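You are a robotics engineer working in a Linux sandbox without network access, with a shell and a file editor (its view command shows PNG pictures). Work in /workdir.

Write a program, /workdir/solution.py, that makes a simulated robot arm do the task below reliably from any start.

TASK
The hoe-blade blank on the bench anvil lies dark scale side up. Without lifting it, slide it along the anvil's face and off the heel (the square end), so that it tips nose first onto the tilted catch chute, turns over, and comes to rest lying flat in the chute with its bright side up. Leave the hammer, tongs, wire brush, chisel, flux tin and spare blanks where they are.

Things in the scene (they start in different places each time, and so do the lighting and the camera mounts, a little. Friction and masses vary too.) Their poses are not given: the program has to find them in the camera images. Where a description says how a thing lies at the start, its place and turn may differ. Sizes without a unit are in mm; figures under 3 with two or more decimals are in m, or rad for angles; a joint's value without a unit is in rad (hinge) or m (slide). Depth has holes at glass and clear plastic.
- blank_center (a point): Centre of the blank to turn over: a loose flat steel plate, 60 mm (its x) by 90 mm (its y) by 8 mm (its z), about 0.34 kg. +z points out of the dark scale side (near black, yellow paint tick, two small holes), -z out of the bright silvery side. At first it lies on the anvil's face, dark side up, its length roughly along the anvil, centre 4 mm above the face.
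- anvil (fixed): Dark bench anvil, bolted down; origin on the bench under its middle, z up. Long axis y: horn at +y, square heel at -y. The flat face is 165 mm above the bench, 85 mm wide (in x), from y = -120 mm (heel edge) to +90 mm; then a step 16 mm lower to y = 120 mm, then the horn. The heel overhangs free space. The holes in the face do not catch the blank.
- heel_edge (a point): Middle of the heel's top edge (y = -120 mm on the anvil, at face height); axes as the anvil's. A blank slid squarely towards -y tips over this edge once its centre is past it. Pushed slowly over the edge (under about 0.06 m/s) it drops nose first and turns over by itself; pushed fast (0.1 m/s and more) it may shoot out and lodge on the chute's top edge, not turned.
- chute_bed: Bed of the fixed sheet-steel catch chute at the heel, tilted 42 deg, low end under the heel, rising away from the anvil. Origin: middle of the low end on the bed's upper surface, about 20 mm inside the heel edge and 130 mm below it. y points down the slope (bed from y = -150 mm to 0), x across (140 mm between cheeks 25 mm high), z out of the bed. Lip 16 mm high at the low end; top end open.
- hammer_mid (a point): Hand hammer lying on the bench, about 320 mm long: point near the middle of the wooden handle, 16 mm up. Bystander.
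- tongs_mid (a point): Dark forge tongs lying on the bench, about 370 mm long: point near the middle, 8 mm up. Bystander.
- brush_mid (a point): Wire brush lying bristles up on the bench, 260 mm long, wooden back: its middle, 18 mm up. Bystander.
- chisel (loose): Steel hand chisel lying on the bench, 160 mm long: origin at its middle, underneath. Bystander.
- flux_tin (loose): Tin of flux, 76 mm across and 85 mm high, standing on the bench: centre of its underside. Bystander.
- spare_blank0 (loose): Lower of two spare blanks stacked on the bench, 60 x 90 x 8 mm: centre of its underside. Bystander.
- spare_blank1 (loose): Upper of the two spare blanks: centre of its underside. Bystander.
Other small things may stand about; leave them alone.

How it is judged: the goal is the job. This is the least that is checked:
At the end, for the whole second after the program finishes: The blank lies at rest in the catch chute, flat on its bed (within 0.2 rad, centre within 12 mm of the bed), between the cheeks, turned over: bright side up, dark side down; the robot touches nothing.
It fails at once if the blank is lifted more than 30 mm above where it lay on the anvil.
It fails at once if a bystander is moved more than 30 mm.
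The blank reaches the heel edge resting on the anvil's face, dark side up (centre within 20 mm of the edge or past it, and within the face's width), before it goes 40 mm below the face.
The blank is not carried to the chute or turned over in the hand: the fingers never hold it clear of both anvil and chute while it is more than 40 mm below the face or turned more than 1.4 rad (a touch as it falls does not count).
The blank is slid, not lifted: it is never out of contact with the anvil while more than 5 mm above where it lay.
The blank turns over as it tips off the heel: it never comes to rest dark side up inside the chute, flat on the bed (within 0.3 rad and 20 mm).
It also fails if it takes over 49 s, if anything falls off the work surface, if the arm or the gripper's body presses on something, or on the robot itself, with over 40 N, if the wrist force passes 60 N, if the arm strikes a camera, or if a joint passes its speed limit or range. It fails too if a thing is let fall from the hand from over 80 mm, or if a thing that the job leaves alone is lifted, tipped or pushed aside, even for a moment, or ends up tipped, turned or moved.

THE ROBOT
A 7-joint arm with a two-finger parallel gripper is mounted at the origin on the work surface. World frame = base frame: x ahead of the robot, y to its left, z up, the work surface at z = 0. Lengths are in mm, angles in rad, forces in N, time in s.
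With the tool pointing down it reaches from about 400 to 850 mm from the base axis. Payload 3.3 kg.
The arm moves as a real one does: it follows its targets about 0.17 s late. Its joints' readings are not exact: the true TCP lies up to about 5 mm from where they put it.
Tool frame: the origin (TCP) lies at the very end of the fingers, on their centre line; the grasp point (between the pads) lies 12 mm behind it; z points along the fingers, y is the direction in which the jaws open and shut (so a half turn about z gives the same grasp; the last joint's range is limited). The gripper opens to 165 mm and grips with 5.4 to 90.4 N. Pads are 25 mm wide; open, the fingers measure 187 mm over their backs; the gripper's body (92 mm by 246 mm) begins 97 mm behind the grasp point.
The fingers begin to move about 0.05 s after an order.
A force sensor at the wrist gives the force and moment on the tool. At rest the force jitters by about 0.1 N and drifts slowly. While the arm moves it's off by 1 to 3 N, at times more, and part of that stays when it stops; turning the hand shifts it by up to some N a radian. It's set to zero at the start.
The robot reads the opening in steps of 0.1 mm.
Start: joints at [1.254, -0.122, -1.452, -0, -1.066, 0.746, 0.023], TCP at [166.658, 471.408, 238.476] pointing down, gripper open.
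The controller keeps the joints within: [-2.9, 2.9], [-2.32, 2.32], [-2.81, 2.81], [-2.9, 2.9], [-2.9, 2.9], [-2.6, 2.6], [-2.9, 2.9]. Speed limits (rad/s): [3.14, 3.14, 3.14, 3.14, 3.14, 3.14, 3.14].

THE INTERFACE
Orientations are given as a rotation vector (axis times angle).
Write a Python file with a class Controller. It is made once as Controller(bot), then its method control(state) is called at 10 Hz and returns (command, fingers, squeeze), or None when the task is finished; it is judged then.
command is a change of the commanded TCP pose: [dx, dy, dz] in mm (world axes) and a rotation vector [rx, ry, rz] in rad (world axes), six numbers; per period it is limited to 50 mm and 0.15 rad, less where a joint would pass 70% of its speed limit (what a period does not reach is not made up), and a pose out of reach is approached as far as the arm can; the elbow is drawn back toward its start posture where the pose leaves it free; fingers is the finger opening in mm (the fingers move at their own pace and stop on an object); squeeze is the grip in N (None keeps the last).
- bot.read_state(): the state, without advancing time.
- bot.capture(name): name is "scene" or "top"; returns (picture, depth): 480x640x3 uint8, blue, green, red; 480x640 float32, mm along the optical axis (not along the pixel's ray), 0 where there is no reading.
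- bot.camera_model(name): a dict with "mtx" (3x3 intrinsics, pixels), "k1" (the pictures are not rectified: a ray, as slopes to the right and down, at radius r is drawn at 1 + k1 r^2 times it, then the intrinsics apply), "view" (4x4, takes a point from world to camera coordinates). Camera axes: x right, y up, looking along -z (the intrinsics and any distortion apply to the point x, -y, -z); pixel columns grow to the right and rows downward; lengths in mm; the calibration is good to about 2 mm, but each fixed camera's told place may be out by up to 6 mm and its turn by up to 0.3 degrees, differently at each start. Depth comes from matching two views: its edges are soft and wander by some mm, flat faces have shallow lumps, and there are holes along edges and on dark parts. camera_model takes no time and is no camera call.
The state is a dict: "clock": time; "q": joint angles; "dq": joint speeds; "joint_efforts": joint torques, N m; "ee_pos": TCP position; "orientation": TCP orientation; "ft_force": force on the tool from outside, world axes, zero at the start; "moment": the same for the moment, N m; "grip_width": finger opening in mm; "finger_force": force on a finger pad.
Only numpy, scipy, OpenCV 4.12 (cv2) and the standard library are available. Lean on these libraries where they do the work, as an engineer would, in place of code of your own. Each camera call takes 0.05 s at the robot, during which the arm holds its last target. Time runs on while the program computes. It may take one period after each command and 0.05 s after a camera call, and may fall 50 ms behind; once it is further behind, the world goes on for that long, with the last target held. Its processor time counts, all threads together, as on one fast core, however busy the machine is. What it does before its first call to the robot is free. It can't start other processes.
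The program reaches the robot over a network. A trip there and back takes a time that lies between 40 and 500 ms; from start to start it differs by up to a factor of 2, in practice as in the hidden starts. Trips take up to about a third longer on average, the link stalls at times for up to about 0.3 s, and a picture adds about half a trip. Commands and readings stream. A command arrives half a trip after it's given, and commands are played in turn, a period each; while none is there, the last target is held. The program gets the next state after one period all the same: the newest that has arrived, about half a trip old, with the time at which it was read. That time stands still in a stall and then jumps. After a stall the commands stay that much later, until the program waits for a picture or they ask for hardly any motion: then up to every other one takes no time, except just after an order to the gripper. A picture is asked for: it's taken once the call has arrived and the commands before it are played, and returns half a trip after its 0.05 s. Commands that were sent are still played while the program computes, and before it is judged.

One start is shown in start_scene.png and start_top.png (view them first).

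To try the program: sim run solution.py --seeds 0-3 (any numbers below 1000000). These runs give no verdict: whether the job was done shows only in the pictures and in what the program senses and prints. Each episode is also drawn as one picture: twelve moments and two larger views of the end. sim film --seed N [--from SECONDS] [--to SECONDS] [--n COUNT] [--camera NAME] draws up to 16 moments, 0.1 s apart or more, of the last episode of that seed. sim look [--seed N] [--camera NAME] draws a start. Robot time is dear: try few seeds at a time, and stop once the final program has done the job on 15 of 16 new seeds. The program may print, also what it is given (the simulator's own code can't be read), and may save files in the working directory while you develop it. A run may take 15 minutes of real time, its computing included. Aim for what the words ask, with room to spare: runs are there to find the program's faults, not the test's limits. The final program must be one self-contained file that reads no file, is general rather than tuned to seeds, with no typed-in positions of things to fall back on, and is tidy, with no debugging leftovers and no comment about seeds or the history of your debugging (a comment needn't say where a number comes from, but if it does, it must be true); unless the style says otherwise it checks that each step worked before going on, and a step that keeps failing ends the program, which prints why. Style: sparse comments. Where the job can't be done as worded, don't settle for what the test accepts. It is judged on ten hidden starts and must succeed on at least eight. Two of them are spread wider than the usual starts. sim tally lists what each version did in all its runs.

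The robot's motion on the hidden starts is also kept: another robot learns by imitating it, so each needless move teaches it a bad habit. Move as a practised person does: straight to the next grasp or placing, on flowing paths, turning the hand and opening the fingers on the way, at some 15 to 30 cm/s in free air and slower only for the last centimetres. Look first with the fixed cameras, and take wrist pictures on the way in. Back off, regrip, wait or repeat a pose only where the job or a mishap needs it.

View /workdir/start_scene.png

View /workdir/start_top.png

```bash
cd /workdir; ls -la; sim --help; sim run --help; sim look --help; sim film --help; nproc
```

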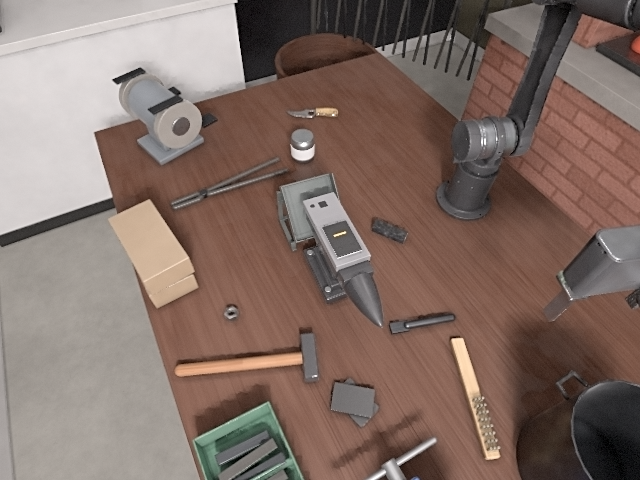

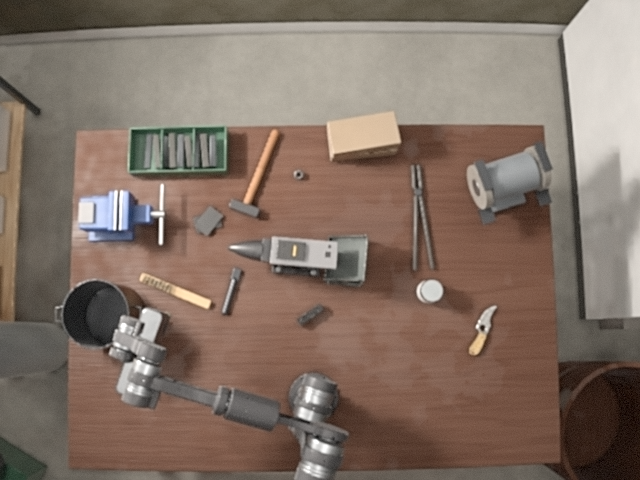

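```text
total 848
drwxr-xr-x  3 agent agent   4096 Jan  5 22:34 .
drwxr-xr-x 23 root  root    4096 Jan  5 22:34 ..
drwxr-xr-x  2 agent agent   4096 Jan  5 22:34 pics
-rw-r--r--  1 agent agent 430390 Jan  1  1970 start_scene.png
-rw-r--r--  1 agent agent 418229 Jan  1  1970 start_top.png
usage: sim [-h] {run,look,film,tally} ...

positional arguments:
  {run,look,film,tally}

options:
  -h, --help            show this help message and exit
usage: sim run [-h] [--seeds SEEDS] [--film] program

positional arguments:
  program

options:
  -h, --help     show this help message and exit
  --seeds SEEDS
  --film
usage: sim look [-h] [--seed SEED] [--camera CAMERA]

options:
  -h, --help       show this help message and exit
  --seed SEED
  --camera CAMERA
usage: sim film [-h] [--seed SEED] [--from START] [--to STOP] [--n N]
                [--camera CAMERA]

options:
  -h, --help       show this help message and exit
  --seed SEED
  --from START
  --to STOP
  --n N
  --camera CAMERA
4
```

```bash
cd /workdir; mkdir -p data; cat > grab.py <<'E'
import numpy as np, pickle, time
class Controller:
    def __init__(s, bot):
        s.bot=bot
    def control(s, st):
        b=s.bot
        d={'st':st}
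        for n in ('scene','top'):
            t0=b.read_state()['clock']
            d[n]=[b.capture(n) for _ in range(2)]
            d[n+'_m']=b.camera_model(n)
            print(n,t0,b.read_state()['clock'])
        print(st); print(d['scene_m'],d['top_m'])
        k=abs(int(d['top_m']['view'][0][3]*1000))
        pickle.dump(d,open('data/g_%d.pkl'%k,'wb')); print('saved',k)
        return None
E
sim run grab.py --seeds 0-7; ls data pics
```

```text
seed 0: ran (2.16 s)
  peaks (forces smoothed over 0.04 s; joint_speed as a share of its limit): {'wrist_N': 0.08, 'joint_speed': 0.0}
  printed:
    scene 0.0 0.375
    top 0.375 0.8083
    {'clock': 0.0, 'q': array([ 1.25385978e+00, -1.20119749e-01, -1.45447368e+00,  6.09445175e-05,
           -1.06711510e+00,  7.43844549e-01,  2.32483715e-02]), 'dq': array([-0.00066061,  0.00032101, -0.00098233,  0.00018764,  0.00048434,
            0.00211168,  0.0002099 ]), 'joint_efforts': array([  1.9423649 , -22.44617678,  26.59641283,  -1.70089742,
             2.48598942,   0.09622121,   0.06719487]), 'ee_pos': array([166.5747428 , 470.70283988, 235.90954539]), 'orientation': array([ 1.81162544, -2.56293208,  0.00340574]), 'ft_force': array([0., 0., 0.]), 'moment': array([-0.00140651, -0.00090978, -0.00211562]), 'finger_force': 0.0, 'grip_width': 165.186}
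    {'mtx': array([[406.58574508,   0.        , 316.60167341],
           [  0.        , 406.58574508, 241.53724112],
           [  0.        ,   0.        ,   1.        ]]), 'k1': -0.03922485350769619, 'view': array([[-8.79055576e-01,  4.76659280e-01,  7.56473244e-03,
             4.30573229e+02],
           [-3.79861501e-01, -7.09952418e-01,  5.93020070e-01,
             1.28958522e+02],
           [ 2.88039120e-01,  5.18424049e-01,  8.05152142e-01,
            -1.27528199e+03],
           [ 0.00000000e+00,  0.00000000e+00,  0.00000000e+00,
             1.00000000e+00]])} {'mtx': array([[642.78355331,   0.        , 311.60634808],
           [  0.        , 642.78355331, 247.13559615],
           [  0.        ,   0.        ,   1.        ]]), 'k1': -0.15687526117424935, 'view': array([[-7.32909446e-03, -9.99973128e-01,  1.67285019e-04,
            -1.84046473e+00],
           [ 9.91115378e-01, -7.24195611e-03,  1.32807608e-01,
            -5.22645086e+02],
           [-1.32802827e-01,  1.13915826e-03,  9.91141822e-01,
            -2.12356431e+03],
           [ 0.00000000e+00,  0.00000000e+00,  0.00000000e+00,
             1.00000000e+00]])}
    saved 1840
seed 1: ran (2.18 s)
  peaks (forces smoothed over 0.04 s; joint_speed as a share of its limit): {'wrist_N': 0.08, 'joint_speed': 0.0}
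  printed:
    scene 0.0 0.3917
    top 0.3917 0.8333
    {'clock': 0.0, 'q': array([ 1.25386661e+00, -1.20113489e-01, -1.45448321e+00,  5.41449818e-05,
           -1.06711317e+00,  7.43862617e-01,  2.32348695e-02]), 'dq': array([-0.00053298,  0.00064514,  0.00068284,  0.00094269,  0.0005939 ,
            0.00144919,  0.00045995]), 'joint_efforts': array([  1.95215414, -22.37333551,  26.6314303 ,  -1.61418801,
             2.55087552,   0.12419736,   0.06605437]), 'ee_pos': array([166.5717236 , 470.69402201, 235.90158367]), 'orientation': array([ 1.81163689, -2.56289735,  0.00344389]), 'ft_force': array([0., 0., 0.]), 'moment': array([ 0.00208771, -0.00477659,  0.0014132 ]), 'finger_force': 0.0, 'grip_width': 165.186}
    {'mtx': array([[406.58574508,   0.        , 316.60167341],
           [  0.        , 406.58574508, 241.53724112],
           [  0.        ,   0.        ,   1.        ]]), 'k1': -0.03922485350769619, 'view': array([[-8.64948116e-01,  5.01842204e-01,  4.37710669e-03,
             4.21923248e+02],
           [-4.02551780e-01, -6.98972057e-01,  5.91092318e-01,
             1.51647346e+02],
           [ 2.99694547e-01,  5.09502174e-01,  8.06592036e-01,
            -1.23999945e+03],
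           [ 0.00000000e+00,  0.00000000e+00,  0.00000000e+00,
             1.00000000e+00]])} {'mtx': array([[642.78355331,   0.        , 311.60634808],
           [  0.        , 642.78355331, 247.13559615],
           [  0.        ,   0.        ,   1.        ]]), 'k1': -0.15687526117424935, 'view': array([[-2.00122041e-02, -9.99784528e-01, -5.51448103e-03,
             2.38421726e+01],
           [ 9.90319939e-01, -2.05798886e-02,  1.37269395e-01,
            -5.17537478e+02],
           [-1.37353305e-01, -2.71403736e-03,  9.90518401e-01,
            -2.14438299e+03],
           [ 0.00000000e+00,  0.00000000e+00,  0.00000000e+00,
             1.00000000e+00]])}
    saved 23842
seed 2: ran (2.09 s)
  peaks (forces smoothed over 0.04 s; joint_speed as a share of its limit): {'wrist_N': 0.08, 'joint_speed': 0.0}
  printed:
    scene 0.0 0.3417
    top 0.3417 0.7417
    {'clock': 0.0, 'q': array([ 1.25387581e+00, -1.20113255e-01, -1.45447881e+00,  6.03075060e-05,
           -1.06712061e+00,  7.43868097e-01,  2.32394219e-02]), 'dq': array([ 0.00075625,  0.00099337,  0.00026355, -0.00044865,  0.00048616,
            0.00100385,  0.00019016]), 'joint_efforts': array([ 1.94105081e+00, -2.24401955e+01,  2.65225632e+01, -1.70169195e+00,
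            2.50594507e+00,  1.01164840e-01, -1.15944977e-02]), 'ee_pos': array([166.56333169, 470.69272711, 235.90306426]), 'orientation': array([ 1.81163859, -2.56288319,  0.00344455]), 'ft_force': array([0., 0., 0.]), 'moment': array([ 0.00052578,  0.00274305, -0.00149397]), 'finger_force': 0.0, 'grip_width': 165.186}
    {'mtx': array([[406.58574508,   0.        , 316.60167341],
           [  0.        , 406.58574508, 241.53724112],
           [  0.        ,   0.        ,   1.        ]]), 'k1': -0.03922485350769619, 'view': array([[-8.69486251e-01,  4.93704452e-01, -1.57978575e-02,
             4.49285596e+02],
           [-4.00356563e-01, -6.85632812e-01,  6.07965681e-01,
             1.38383388e+02],
           [ 2.89323834e-01,  5.34942577e-01,  7.93806121e-01,
            -1.27218434e+03],
           [ 0.00000000e+00,  0.00000000e+00,  0.00000000e+00,
             1.00000000e+00]])} {'mtx': array([[642.78355331,   0.        , 311.60634808],
           [  0.        , 642.78355331, 247.13559615],
           [  0.        ,   0.        ,   1.        ]]), 'k1': -0.15687526117424935, 'view': array([[ 1.45272637e-02, -9.99773093e-01,  1.55795383e-02,
            -1.33070372e+01],
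           [ 9.90487088e-01,  1.65211416e-02,  1.36610320e-01,
            -5.28726580e+02],
           [-1.36836714e-01,  1.34467574e-02,  9.90502347e-01,
            -2.14850266e+03],
           [ 0.00000000e+00,  0.00000000e+00,  0.00000000e+00,
             1.00000000e+00]])}
    saved 13307
seed 3: ran (1.95 s)
  peaks (forces smoothed over 0.04 s; joint_speed as a share of its limit): {'wrist_N': 0.08, 'joint_speed': 0.0}
  printed:
    scene 0.0 0.2917
    top 0.2917 0.6167
    {'clock': 0.0, 'q': array([ 1.25386918e+00, -1.20114484e-01, -1.45448563e+00,  5.95312084e-05,
           -1.06710398e+00,  7.43859018e-01,  2.32415760e-02]), 'dq': array([ 3.00664378e-04,  1.16562557e-03, -4.31736816e-04, -2.45435814e-04,
            6.33100869e-05,  2.55639298e-04,  7.63373249e-05]), 'joint_efforts': array([  2.01500371, -22.4090898 ,  26.56059286,  -1.76821445,
             2.50405133,   0.14344375,   0.08125666]), 'ee_pos': array([166.56955398, 470.69988227, 235.90147597]), 'orientation': array([ 1.8116367 , -2.56290487,  0.0034267 ]), 'ft_force': array([0., 0., 0.]), 'moment': array([-0.00138946, -0.00193161, -0.00295376]), 'finger_force': 0.0, 'grip_width': 165.186}
    {'mtx': array([[406.58574508,   0.        , 316.60167341],
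           [  0.        , 406.58574508, 241.53724112],
           [  0.        ,   0.        ,   1.        ]]), 'k1': -0.03922485350769619, 'view': array([[-8.70455241e-01,  4.92215047e-01, -5.65868543e-03,
             4.48372626e+02],
           [-3.96921423e-01, -6.95041924e-01,  5.99474860e-01,
             1.36911972e+02],
           [ 2.91137523e-01,  5.24062087e-01,  8.00373583e-01,
            -1.26646620e+03],
           [ 0.00000000e+00,  0.00000000e+00,  0.00000000e+00,
             1.00000000e+00]])} {'mtx': array([[642.78355331,   0.        , 311.60634808],
           [  0.        , 642.78355331, 247.13559615],
           [  0.        ,   0.        ,   1.        ]]), 'k1': -0.15687526117424935, 'view': array([[ 2.32753494e-02, -9.99728098e-01, -1.41004017e-03,
             4.97118578e+00],
           [ 9.92672069e-01,  2.29437387e-02,  1.18641256e-01,
            -5.02500401e+02],
           [-1.18576646e-01, -4.16112418e-03,  9.92936183e-01,
            -2.15705685e+03],
           [ 0.00000000e+00,  0.00000000e+00,  0.00000000e+00,
             1.00000000e+00]])}
    saved 4971
seed 4: ran (1.97 s)
  peaks (forces smoothed over 0.04 s; joint_speed as a share of its limit): {'wrist_N': 0.08, 'joint_speed': 0.0}
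  printed:
    scene 0.0 0.3
    top 0.3 0.6417
    {'clock': 0.0, 'q': array([ 1.25386822e+00, -1.20113201e-01, -1.45448074e+00,  6.50085746e-05,
           -1.06711175e+00,  7.43858552e-01,  2.32267523e-02]), 'dq': array([-4.01705714e-05,  2.94893138e-04, -6.60186101e-04,  3.93481976e-04,
            3.98050620e-04,  6.11856327e-04,  7.40743747e-05]), 'joint_efforts': array([  1.96719117, -22.49914634,  26.53397429,  -1.6883337 ,
             2.47091493,   0.19705892,  -0.02924029]), 'ee_pos': array([166.56695765, 470.698931  , 235.90267993]), 'orientation': array([ 1.81165257, -2.56288612,  0.0034234 ]), 'ft_force': array([0., 0., 0.]), 'moment': array([ 0.00548636, -0.00394054,  0.00589173]), 'finger_force': 0.0, 'grip_width': 165.186}
    {'mtx': array([[406.58574508,   0.        , 316.60167341],
           [  0.        , 406.58574508, 241.53724112],
           [  0.        ,   0.        ,   1.        ]]), 'k1': -0.03922485350769619, 'view': array([[-8.55075682e-01,  5.18488204e-01, -3.94466792e-03,
             4.05039892e+02],
           [-4.12661766e-01, -6.75904142e-01,  6.10625792e-01,
             1.45169789e+02],
           [ 3.13936053e-01,  5.23759079e-01,  7.91909453e-01,
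            -1.28902998e+03],
           [ 0.00000000e+00,  0.00000000e+00,  0.00000000e+00,
             1.00000000e+00]])} {'mtx': array([[642.78355331,   0.        , 311.60634808],
           [  0.        , 642.78355331, 247.13559615],
           [  0.        ,   0.        ,   1.        ]]), 'k1': -0.15687526117424935, 'view': array([[ 1.19554363e-02, -9.99905365e-01, -6.80646785e-03,
             6.60417493e+00],
           [ 9.90287378e-01,  1.08969183e-02,  1.38607959e-01,
            -5.22073433e+02],
           [-1.38520673e-01, -8.39747783e-03,  9.90323940e-01,
            -2.14697902e+03],
           [ 0.00000000e+00,  0.00000000e+00,  0.00000000e+00,
             1.00000000e+00]])}
    saved 6604
seed 5: ran (2.28 s)
  peaks (forces smoothed over 0.04 s; joint_speed as a share of its limit): {'wrist_N': 0.08, 'joint_speed': 0.0}
  printed:
    scene 0.0 0.4083
    top 0.4083 0.9083
    {'clock': 0.0, 'q': array([ 1.25386970e+00, -1.20120444e-01, -1.45448252e+00,  4.91140207e-05,
           -1.06711045e+00,  7.43849969e-01,  2.32246833e-02]), 'dq': array([-2.15913174e-04, -9.11926561e-05,  5.90971766e-06,  1.74035479e-04,
            4.48023671e-04, -3.14097376e-04, -4.31956231e-04]), 'joint_efforts': array([  1.99757309, -22.51683825,  26.60073449,  -1.80174287,
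             2.45777054,   0.08307482,   0.0969203 ]), 'ee_pos': array([166.57454143, 470.69974439, 235.90576058]), 'orientation': array([ 1.81166473, -2.56290389,  0.00342853]), 'ft_force': array([0., 0., 0.]), 'moment': array([-0.00046366,  0.00124107,  0.00198945]), 'finger_force': 0.0, 'grip_width': 165.186}
    {'mtx': array([[406.58574508,   0.        , 316.60167341],
           [  0.        , 406.58574508, 241.53724112],
           [  0.        ,   0.        ,   1.        ]]), 'k1': -0.03922485350769619, 'view': array([[-8.95198105e-01,  4.45401650e-01,  1.54182873e-02,
             4.64399824e+02],
           [-3.48421356e-01, -7.21014213e-01,  5.98949967e-01,
             1.06276429e+02],
           [ 2.77890108e-01,  5.30806815e-01,  8.00638004e-01,
            -1.25369025e+03],
           [ 0.00000000e+00,  0.00000000e+00,  0.00000000e+00,
             1.00000000e+00]])} {'mtx': array([[642.78355331,   0.        , 311.60634808],
           [  0.        , 642.78355331, 247.13559615],
           [  0.        ,   0.        ,   1.        ]]), 'k1': -0.15687526117424935, 'view': array([[-1.61307028e-02, -9.99834862e-01,  8.36959518e-03,
             4.59240837e+00],
           [ 9.91318986e-01, -1.48997973e-02,  1.30631786e-01,
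            -5.11749336e+02],
           [-1.30485508e-01,  1.04041211e-02,  9.91395626e-01,
            -2.13786880e+03],
           [ 0.00000000e+00,  0.00000000e+00,  0.00000000e+00,
             1.00000000e+00]])}
    saved 4592
seed 6: ran (2.17 s)
  peaks (forces smoothed over 0.04 s; joint_speed as a share of its limit): {'wrist_N': 0.08, 'joint_speed': 0.0}
  printed:
    scene 0.0 0.3833
    top 0.3833 0.8083
    {'clock': 0.0, 'q': array([ 1.25385917e+00, -1.20121566e-01, -1.45448276e+00,  5.66006393e-05,
           -1.06712288e+00,  7.43866918e-01,  2.32365024e-02]), 'dq': array([ 0.00026971,  0.00022657, -0.00053802,  0.00045804,  0.00024095,
            0.00055853,  0.00015673]), 'joint_efforts': array([ 2.02896412e+00, -2.23771101e+01,  2.65995215e+01, -1.68783038e+00,
            2.42558383e+00,  1.38502315e-01,  1.51980067e-02]), 'ee_pos': array([166.57221483, 470.68740721, 235.90493516]), 'orientation': array([ 1.81162263, -2.56290029,  0.00344599]), 'ft_force': array([0., 0., 0.]), 'moment': array([0.00241369, 0.00087837, 0.00111949]), 'finger_force': 0.0, 'grip_width': 165.186}
    {'mtx': array([[406.58574508,   0.        , 316.60167341],
           [  0.        , 406.58574508, 241.53724112],
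           [  0.        ,   0.        ,   1.        ]]), 'k1': -0.03922485350769619, 'view': array([[-8.72730115e-01,  4.88202948e-01, -1.67900534e-04,
             4.30829850e+02],
           [-3.94875141e-01, -7.05691467e-01,  5.88279846e-01,
             1.44000595e+02],
           [ 2.87081469e-01,  5.13475837e-01,  8.08657403e-01,
            -1.26659979e+03],
           [ 0.00000000e+00,  0.00000000e+00,  0.00000000e+00,
             1.00000000e+00]])} {'mtx': array([[642.78355331,   0.        , 311.60634808],
           [  0.        , 642.78355331, 247.13559615],
           [  0.        ,   0.        ,   1.        ]]), 'k1': -0.15687526117424935, 'view': array([[ 1.26714627e-02, -9.99910944e-01,  4.18789144e-03,
            -1.91925390e+01],
           [ 9.92133343e-01,  1.30943345e-02,  1.24498867e-01,
            -5.25977174e+02],
           [-1.24542618e-01,  2.57736398e-03,  9.92210912e-01,
            -2.13979809e+03],
           [ 0.00000000e+00,  0.00000000e+00,  0.00000000e+00,
             1.00000000e+00]])}
    saved 19192
seed 7: ran (2.01 s)
  peaks (forces smoothed over 0.04 s; joint_speed as a share of its limit): {'wrist_N': 0.08, 'joint_speed': 0.0}
  printed:
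    scene 0.0 0.3167
    top 0.3167 0.6667
    {'clock': 0.0, 'q': array([ 1.25386167e+00, -1.20112968e-01, -1.45448422e+00,  4.64907403e-05,
           -1.06711169e+00,  7.43852181e-01,  2.32361433e-02]), 'dq': array([ 0.00025169,  0.00075908,  0.00045674, -0.00031256,  0.00038493,
            0.00112814, -0.00025276]), 'joint_efforts': array([ 2.09182800e+00, -2.24907041e+01,  2.64783751e+01, -1.62042343e+00,
            2.46555922e+00,  1.79093959e-02,  7.25485539e-02]), 'ee_pos': array([166.57888006, 470.69604656, 235.90104843]), 'orientation': array([ 1.81163398, -2.56291505,  0.00344356]), 'ft_force': array([0., 0., 0.]), 'moment': array([-0.00294633,  0.00197311,  0.00534529]), 'finger_force': 0.0, 'grip_width': 165.186}
    {'mtx': array([[406.58574508,   0.        , 316.60167341],
           [  0.        , 406.58574508, 241.53724112],
           [  0.        ,   0.        ,   1.        ]]), 'k1': -0.03922485350769619, 'view': array([[-8.75582480e-01,  4.82870269e-01, -1.38428181e-02,
             4.47407278e+02],
           [-3.91695159e-01, -6.92901453e-01,  6.05361444e-01,
             1.26814591e+02],
           [ 2.82719334e-01,  5.35466040e-01,  7.95830320e-01,
            -1.22966342e+03],
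           [ 0.00000000e+00,  0.00000000e+00,  0.00000000e+00,
             1.00000000e+00]])} {'mtx': array([[642.78355331,   0.        , 311.60634808],
           [  0.        , 642.78355331, 247.13559615],
           [  0.        ,   0.        ,   1.        ]]), 'k1': -0.15687526117424935, 'view': array([[ 2.96432426e-02, -9.99548409e-01, -4.92510173e-03,
             2.29197424e+00],
           [ 9.89504931e-01,  2.86475251e-02,  1.41630899e-01,
            -5.21592579e+02],
           [-1.41425848e-01, -9.07181155e-03,  9.89907284e-01,
            -2.12682108e+03],
           [ 0.00000000e+00,  0.00000000e+00,  0.00000000e+00,
             1.00000000e+00]])}
    saved 2291
8 run
data:
g_13307.pkl
g_1840.pkl
g_19192.pkl
g_2291.pkl
g_23842.pkl
g_4592.pkl
g_4971.pkl
g_6604.pkl

pics:
```

```bash
cd /workdir; i=0; for k in 1840 23842 13307 4971 6604 4592 19192 2291; do mv data/g_$k.pkl data/s$i.pkl; i=$((i+1)); done
cat > viz.py <<'E'
import numpy as np, pickle, cv2
def project(m,P):
    c=P@m['view'][:3,:3].T+m['view'][:3,3]
    s=np.stack([c[...,0]/-c[...,2],c[...,1]/c[...,2]],-1)
    s=s*(1+m['k1']*(s**2).sum(-1,keepdims=True))
    return s*np.diag(m['mtx'])[:2]+m['mtx'][:2,2]
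def cloud(m,d):
    v,u=np.mgrid[:480,:640]
    s=cv2.undistortPoints(np.stack([u,v],-1).reshape(-1,1,2).astype(np.float32),m['mtx'],np.array([m['k1'],0,0,0])).reshape(480,640,2)
    c=np.stack([s[...,0]*d,-s[...,1]*d,-d],-1)
    P=(c-m['view'][:3,3])@m['view'][:3,:3]
    P[d==0]=np.nan
    return P
if __name__=='__main__':
  for part in (0,1):
    rows=[]
    for i in range(4*part,4*part+4):
        d=pickle.load(open(f'data/s{i}.pkl','rb')); row=[]
        for n,h in (('scene',110),('top',88)):
            im,dep=d[n][0]; m=d[n+'_m']
            P=cloud(m,dep)
            u,v=project(m,np.array([490,30,130.])).astype(int)
            z=cv2.applyColorMap(np.clip(np.nan_to_num(P[...,2]-130)*255/60,0,255).astype(np.uint8),cv2.COLORMAP_TURBO); z[dep==0]=255
            for a in (im,z): row.append(cv2.resize(a[v-h:v+h,u-h:u+h],(440,440),interpolation=cv2.INTER_CUBIC if a is im else cv2.INTER_NEAREST))
        rows.append(np.hstack(row))
    cv2.imwrite(f'v{part}.png',np.vstack(rows))
E
python3 viz.py
```

View /workdir/v0.png

View /workdir/v1.png

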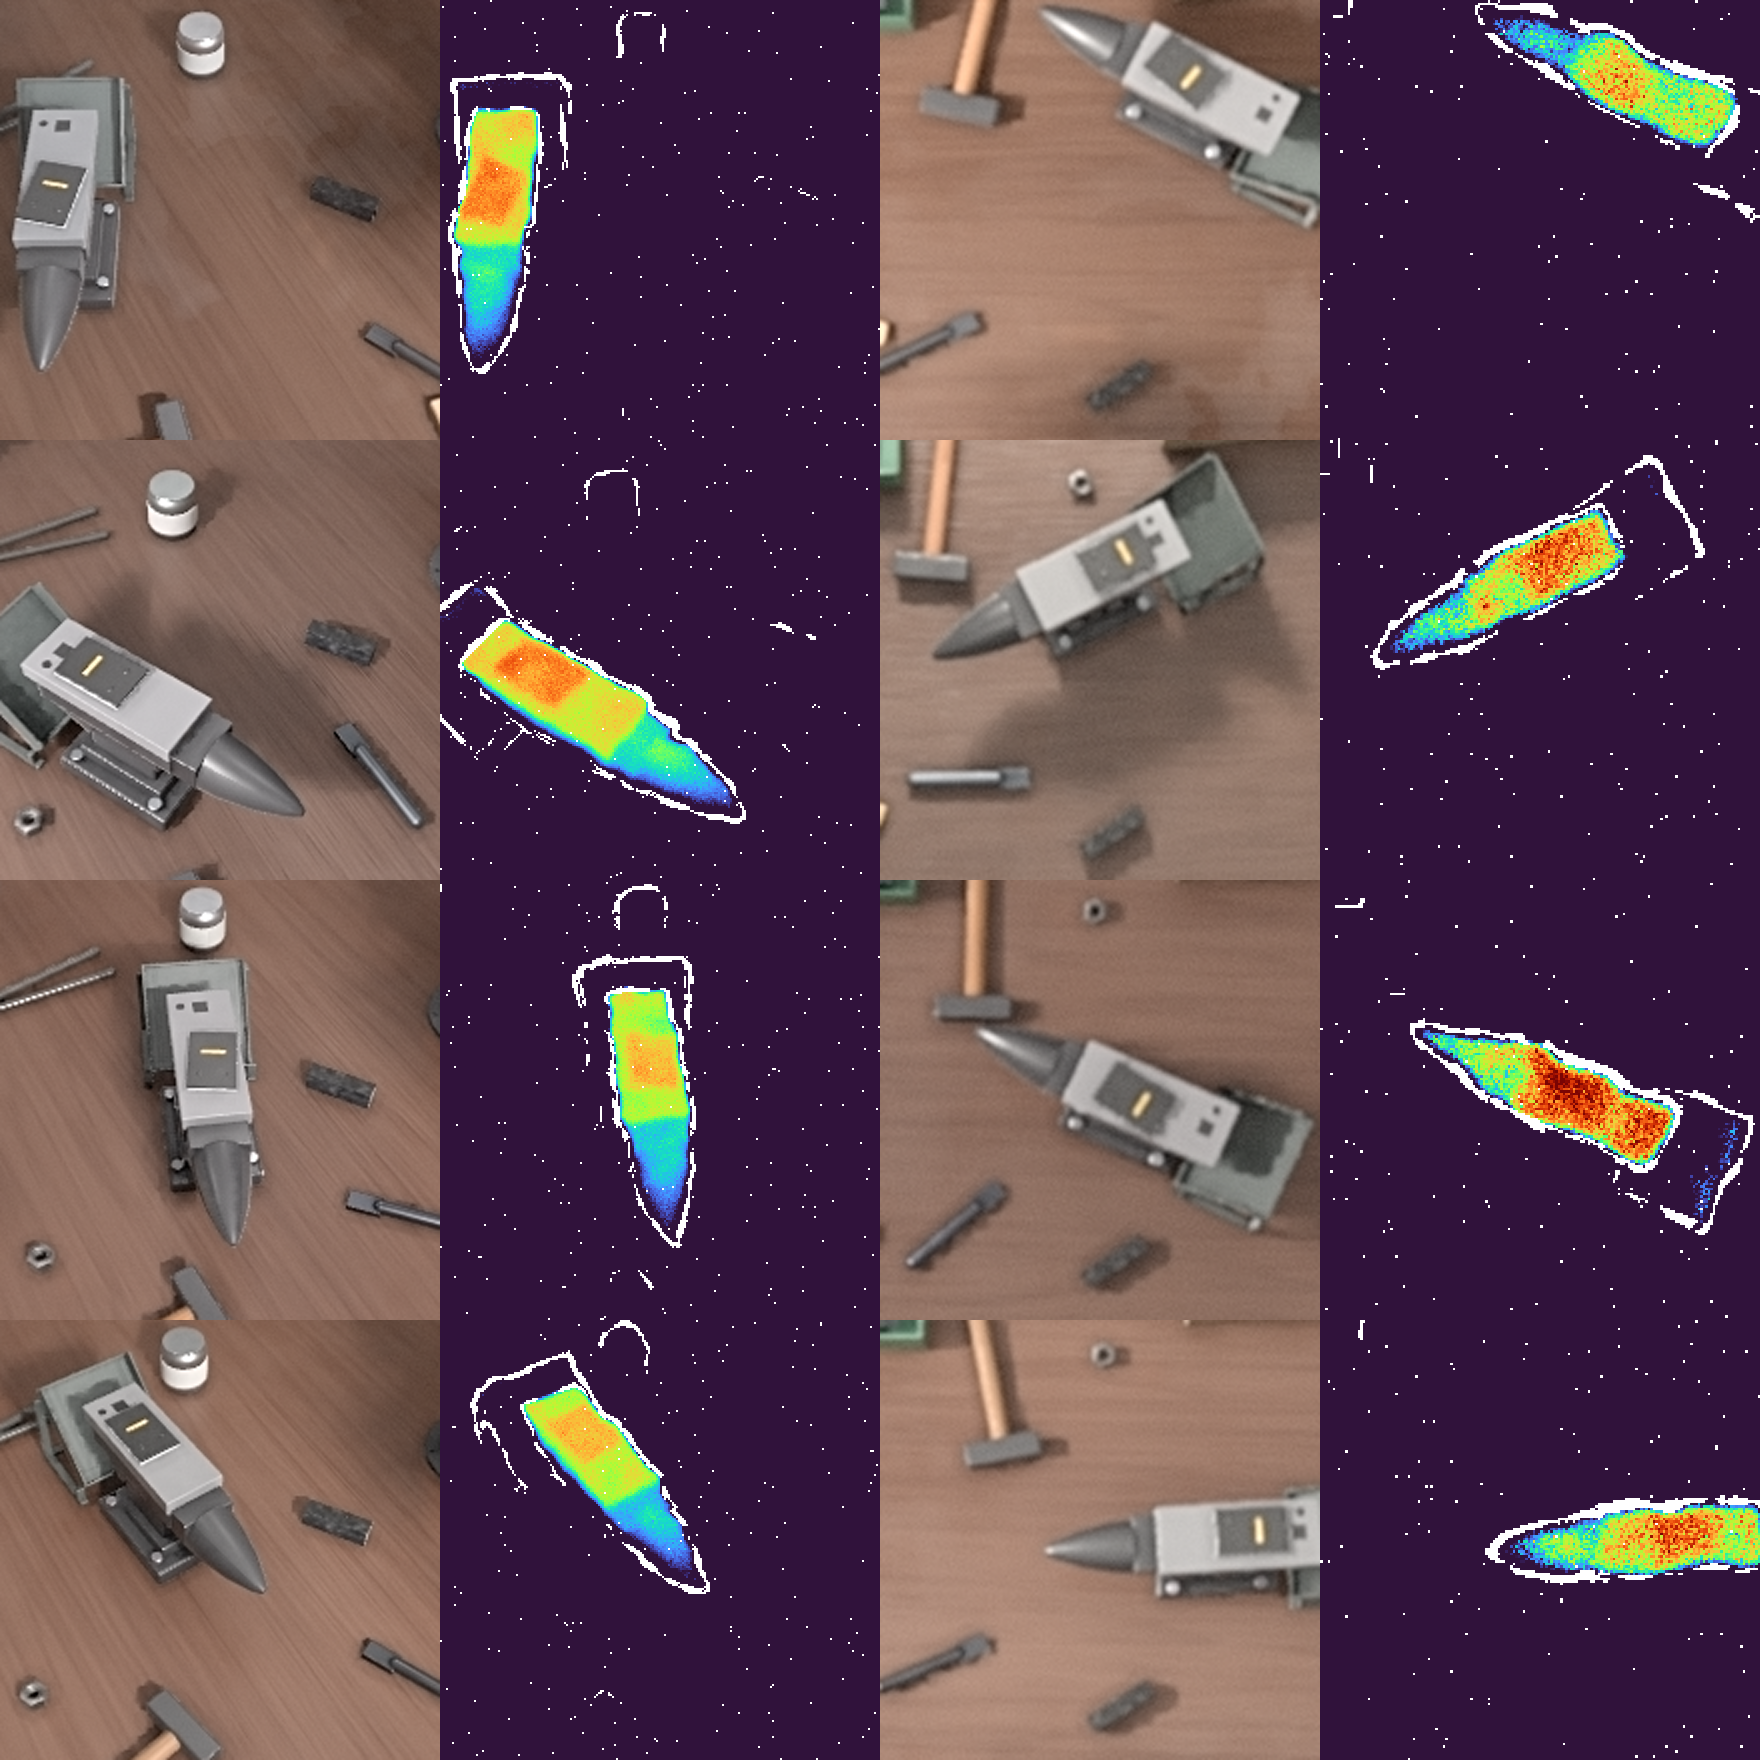

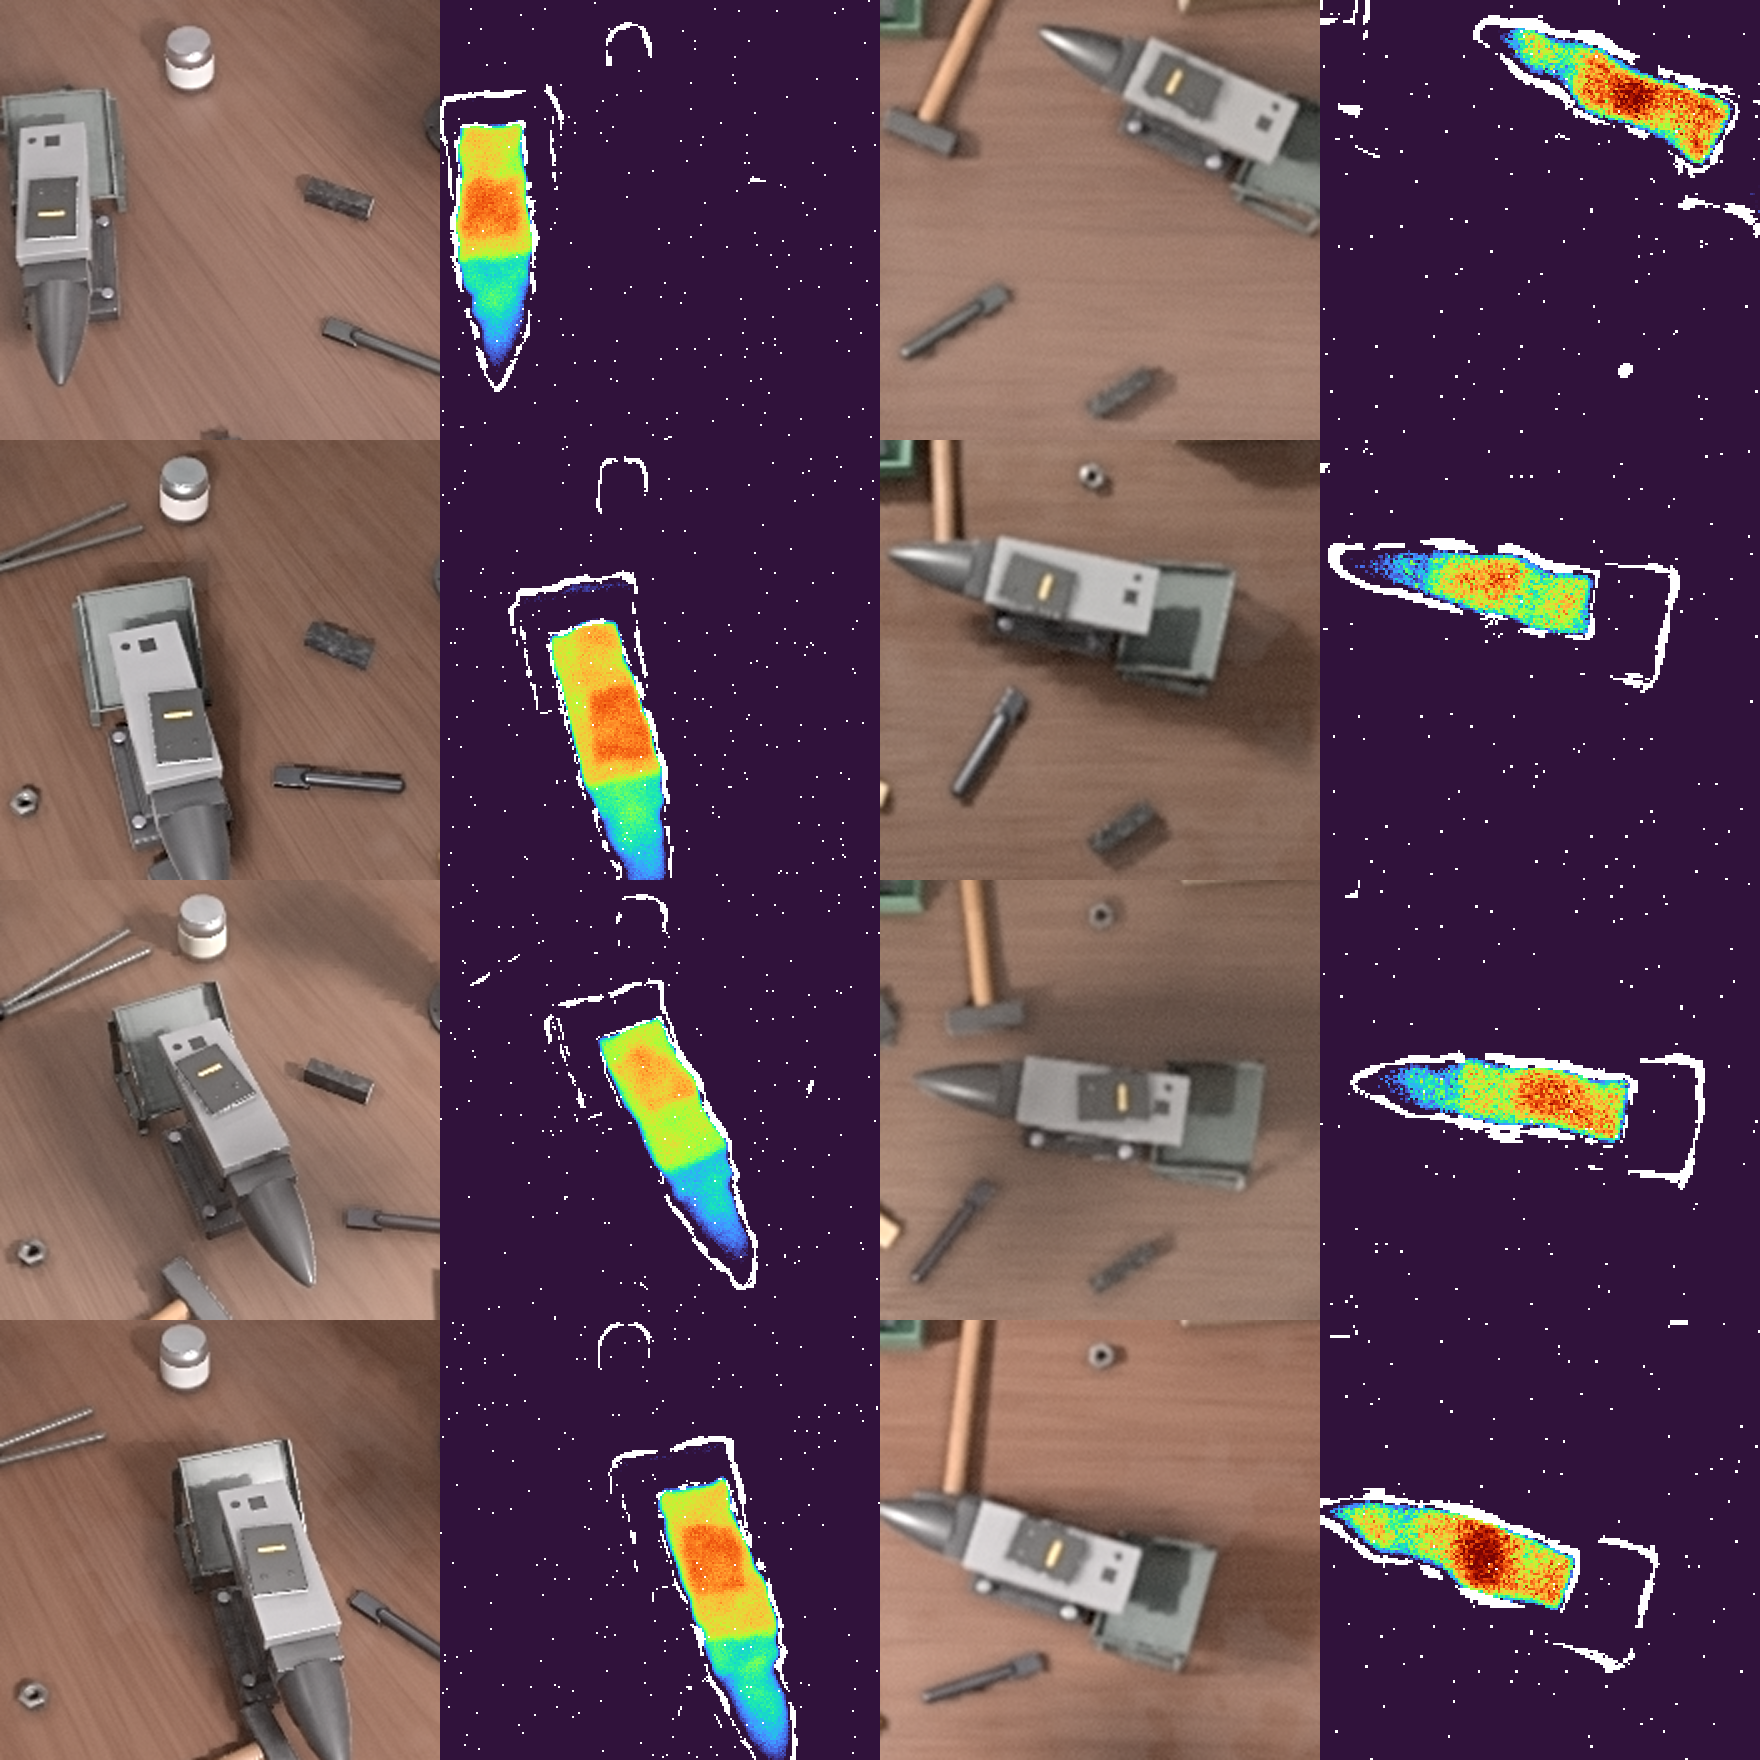

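```bash
cd /workdir; cat > perc.py <<'E'
import cv2
import numpy as np
from scipy import ndimage, optimize
from scipy.spatial.transform import Rotation

FACE_Z = 165.0
FACE_SIZE = np.array([85.0, 210.0])
BLANK_SIZE = np.array([60.0, 90.0])
BLANK_THICK = 8.0


class Failure(Exception):
    pass


def turn(yaw):
    c, s = np.cos(yaw), np.sin(yaw)
    return np.array([[c, -s], [s, c]])


def to_world(pose, xy):
    return np.asarray(xy) @ turn(pose[2]).T + pose[:2]


def to_local(pose, xy):
    return (np.asarray(xy) - pose[:2]) @ turn(pose[2])


def grid(*axes):
    return np.stack(np.meshgrid(*axes), -1).reshape(-1, len(axes))


class View:
    def __init__(self, bot, name):
        self.picture, self.depth = bot.capture(name)
        model = bot.camera_model(name)
        self.mtx, self.k1 = np.asarray(model["mtx"]), model["k1"]
        view = np.diag([1, -1, -1]) @ np.asarray(model["view"])[:3]
        self.rot, self.shift = view[:, :3], view[:, 3]
        self.grey = cv2.GaussianBlur(self.picture.min(2).astype(np.float32), (0, 0), 0.6)

    def cloud(self):
        v, u = np.nonzero(self.depth[::2, ::2])
        pixels = 2.0 * np.stack([u, v], -1)[:, None]
        rays = cv2.undistortPoints(pixels, self.mtx, np.array([self.k1, 0, 0, 0]))[:, 0]
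        points = np.c_[rays, np.ones(len(rays))] * self.depth[2 * v, 2 * u, None]
        return (points - self.shift) @ self.rot

    def pixels(self, xy, z):
        cam = xy @ self.rot[:, :2].T + np.multiply.outer(z, self.rot[:, 2]) + self.shift
        rays = cam[..., :2] / cam[..., 2:]
        rays = rays * (1 + self.k1 * (rays ** 2).sum(-1, keepdims=True))
        return rays * np.diag(self.mtx)[:2] + self.mtx[:2, 2]

    def shade(self, xy, z):
        uv = self.pixels(xy, z)
        return ndimage.map_coordinates(self.grey, [uv[..., 1], uv[..., 0]], order=1, mode="nearest")


def outline(size, offset):
    w, l = size / 2
    sides = grid([-w - offset, w + offset], np.arange(4 - l, l - 3, 4.0))
    ends = grid(np.arange(4 - w, w - 3, 4.0), [-l - offset, l + offset])
    return np.vstack([sides, ends])


def fit_rectangle(view, size, z, sign, centres, yaws):
    inner, outer = outline(size, -2.5), outline(size, 2.5)

    def contrast(centre, yaw):
        centre = centre[..., None, :]
        step = sign * (view.shade(centre + inner @ turn(yaw).T, z) - view.shade(centre + outer @ turn(yaw).T, z))
        return step.mean(-1)

    scores = np.array([contrast(centres, yaw) for yaw in yaws])
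    i, j = np.unravel_index(scores.argmax(), scores.shape)
    start = np.r_[centres[j], yaws[i]]
    simplex = np.vstack([start, start + np.diag([1.5, 1.5, 0.03])])
    fit = optimize.minimize(lambda p: -contrast(p[:2], p[2]), start, method="Nelder-Mead",
                            options=dict(initial_simplex=simplex, xatol=0.02, fatol=0.02))
    return fit.x, -fit.fun


def rough_face(cloud):
    cell = 10.0
    reach = np.hypot(cloud[:, 0], cloud[:, 1])
    level = cloud[(abs(cloud[:, 2] - FACE_Z - 7) < 15) & (reach > 250) & (reach < 950), :2]
    cells = ((level - level.min(0)) / cell).astype(int)
    occupied = np.zeros(cells.max(0) + 1, bool)
    occupied[tuple(cells.T)] = True
    labels = ndimage.label(occupied, np.ones((3, 3)))[0][tuple(cells.T)]
    best, best_error = None, 60.0
    for label in np.flatnonzero(np.bincount(labels) > 100):
        patch = level[labels == label]
        spread, axes = np.linalg.eigh(np.cov(patch.T))
        error = np.linalg.norm((np.sqrt(12 * spread) - FACE_SIZE) * [2, 0.5])
        if error < best_error:
            best, best_error = np.r_[patch.mean(0), np.arctan2(-axes[0, 1], axes[1, 1])], error
    if best is None:
        raise Failure("no anvil face in the depth picture")
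    local = to_local(best, cloud[:, :2])
    step = (abs(local[:, 0]) < 25) & (abs(abs(local[:, 1]) - 145) < 25) & (abs(cloud[:, 2] - FACE_Z + 16) < 20)
    if local[step, 1].sum() < 0:
        best[2] += np.pi
    best[2] = (best[2] + np.pi) % (2 * np.pi) - np.pi
    return best


def find_face(view, guess):
    centres = to_world(guess, grid(np.arange(-18, 19, 3.0), np.arange(-24, 25, 3.0)))
    return fit_rectangle(view, FACE_SIZE, FACE_Z, 1, centres, guess[2] + np.linspace(-0.09, 0.09, 7))


def find_blank(view, face):
    centres = to_world(face, grid(np.arange(-27, 28, 3.0), np.arange(-105, 82, 3.0)))
    pose, c = fit_rectangle(view, BLANK_SIZE, FACE_Z + BLANK_THICK, -1, centres, face[2] + np.linspace(-0.6, 0.6, 13))
    return np.r_[to_local(face, pose[:2]), pose[2] - face[2]], c
E
cat > t.py <<'E'
import pickle,time,glob
from perc import *
np.set_printoptions(precision=3,suppress=True,linewidth=200)
class B:
    def __init__(s,d,k=0): s.d=d;s.k=k
    def capture(s,n): return s.d[n][s.k]
    def camera_model(s,n): return s.d[n+'_m']
if __name__=='__main__':
  rows=[]
  for i in range(8):
    d=pickle.load(open(f'data/s{i}.pkl','rb')); g=None; row=[]
    for n in('scene','top'):
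        t=time.process_time()
        v=View(B(d),n); C=v.cloud()
        r=rough_face(C)
        f,c=find_face(v,r if g is None else g); b,cb=find_blank(v,f)
        t=time.process_time()-t
        T=C[(abs(C[:,2])<20)&(np.linalg.norm(C[:,:2]-[450,0],axis=1)<450)]
        A=np.c_[T[:,:2]-f[:2],np.ones(len(T))]
        p=optimize.least_squares(lambda p:A@p-T[:,2],[0,0,0],loss='cauchy',f_scale=2).x
        print(i,n,'rough-f',r-f,'face',f,'%.0f'%c,'blank',b,'%.0f'%cb,'plane',p*[1000,1000,1],'t %.2f'%t, '' if g is None else f-g)
        g=f
        G=to_world(f,np.stack(np.meshgrid(np.arange(-70,70,1/1.5),np.arange(150,-230,-1/1.5)),-1))
        uv=v.pixels(G,165.).astype(np.float32); im=cv2.remap(v.picture,uv,None,cv2.INTER_CUBIC)
        for q in outline(FACE_SIZE,0): im[int((150-q[1])*1.5+.5),int((q[0]+70)*1.5+.5)]=(0,0,255)
        cam=-v.shift@v.rot
        for q in to_world(f,to_world(b,outline(BLANK_SIZE,0))):
            q=to_local(f,cam[:2]+(q-cam[:2])*(cam[2]-165)/(cam[2]-173)); im[int((150-q[1])*1.5+.5),int((q[0]+70)*1.5+.5)]=(0,255,0)
        row.append(im)
    rows.append(np.vstack(row))
  cv2.imwrite('v0.png',np.hstack(rows))
E
python3 t.py
```

View /workdir/v0.png

```text
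0 scene rough-f [ 4.017 12.724 -0.006] face [ 646.619 -113.351   -0.485] 46 blank [ 2.62  40.636 -0.22 ] 55 plane [-4.77   4.126  0.935] t 0.22 
0 top rough-f [-3.644  4.833  0.046] face [ 657.312 -110.352   -0.488] 47 blank [ 2.065 39.929 -0.197] 34 plane [ 6.193  2.866 -3.094] t 0.49 [10.693  2.999 -0.003]
1 scene rough-f [ 2.742 11.433  0.009] face [622.509  16.669   0.451] 61 blank [ -0.732 -16.749   0.02 ] 61 plane [1.766 2.413 3.33 ] t 0.50 
1 top rough-f [-9.631  8.112  0.019] face [613.067  25.03    0.456] 54 blank [ -3.026 -17.958   0.021] 32 plane [-0.887  3.147  2.133] t 0.50 [-9.441  8.361  0.004]
2 scene rough-f [6.094 9.31  0.015] face [478.    -25.029  -0.41 ] 59 blank [-3.932 21.526 -0.144] 55 plane [ 0.422  5.195 -1.6  ] t 0.47 
2 top rough-f [ 5.136 22.231 -0.035] face [485.789 -33.64   -0.404] 49 blank [-2.453 21.189 -0.137] 34 plane [ 0.969 -0.018 10.351] t 0.49 [ 7.789 -8.611  0.007]
3 scene rough-f [4.858 7.597 0.011] face [ 499.117 -137.492    0.086] 54 blank [  4.795 -12.297  -0.003] 63 plane [ 0.835 -2.693 -2.731] t 0.21 
3 top rough-f [-3.24  3.61  0.02] face [ 496.866 -145.32     0.087] 48 blank [  4.046 -17.501  -0.005] 36 plane [ 1.486 -3.517  0.917] t 0.49 [-2.251 -7.828  0.001]
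4 scene rough-f [2.482 5.869 0.027] face [656.342 -95.541  -0.411] 52 blank [ 0.78  30.225 -0.046] 66 plane [-2.849  2.008  1.19 ] t 0.49 
4 top rough-f [-3.43   4.198  0.021] face [ 647.046 -107.126   -0.424] 46 blank [ 0.982 39.465 -0.035] 35 plane [ 0.044 -2.565 10.815] t 0.49 [ -9.296 -11.585  -0.012]
5 scene rough-f [ 4.576 14.444  0.007] face [587.585  65.738  -0.217] 65 blank [-9.231 44.153 -0.101] 48 plane [-1.921 -2.492  3.49 ] t 0.21 
5 top rough-f [-4.448  4.01  -0.017] face [583.478  67.365  -0.217] 49 blank [-7.263 41.975 -0.092] 27 plane [ 0.245  3.475 -4.196] t 0.49 [-4.107  1.627 -0.001]
6 scene rough-f [-22.355 -27.916  -0.186] face [-672.42  -198.03     0.005] 10 blank [  2.819 -68.832   0.522] 5 plane [ 1.588  0.068 -5.255] t 0.49 
6 top rough-f [1141.835  223.138   -0.161] face [-652.478 -196.274    0.016] 7 blank [27.867 69.633 -0.001] 2 plane [ 0.422 -0.18  -0.13 ] t 0.51 [19.942  1.756  0.011]
7 scene rough-f [ 8.134 13.351  0.007] face [459.401  97.444  -0.277] 66 blank [ 6.19   9.174 -0.087] 39 plane [-3.081  0.875  3.256] t 0.48 
7 top rough-f [ 4.316 18.641 -0.032] face [463.951  91.865  -0.272] 55 blank [ 6.514  7.989 -0.114] 26 plane [ 4.155 -1.295  5.33 ] t 0.49 [ 4.549 -5.579  0.005]
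```

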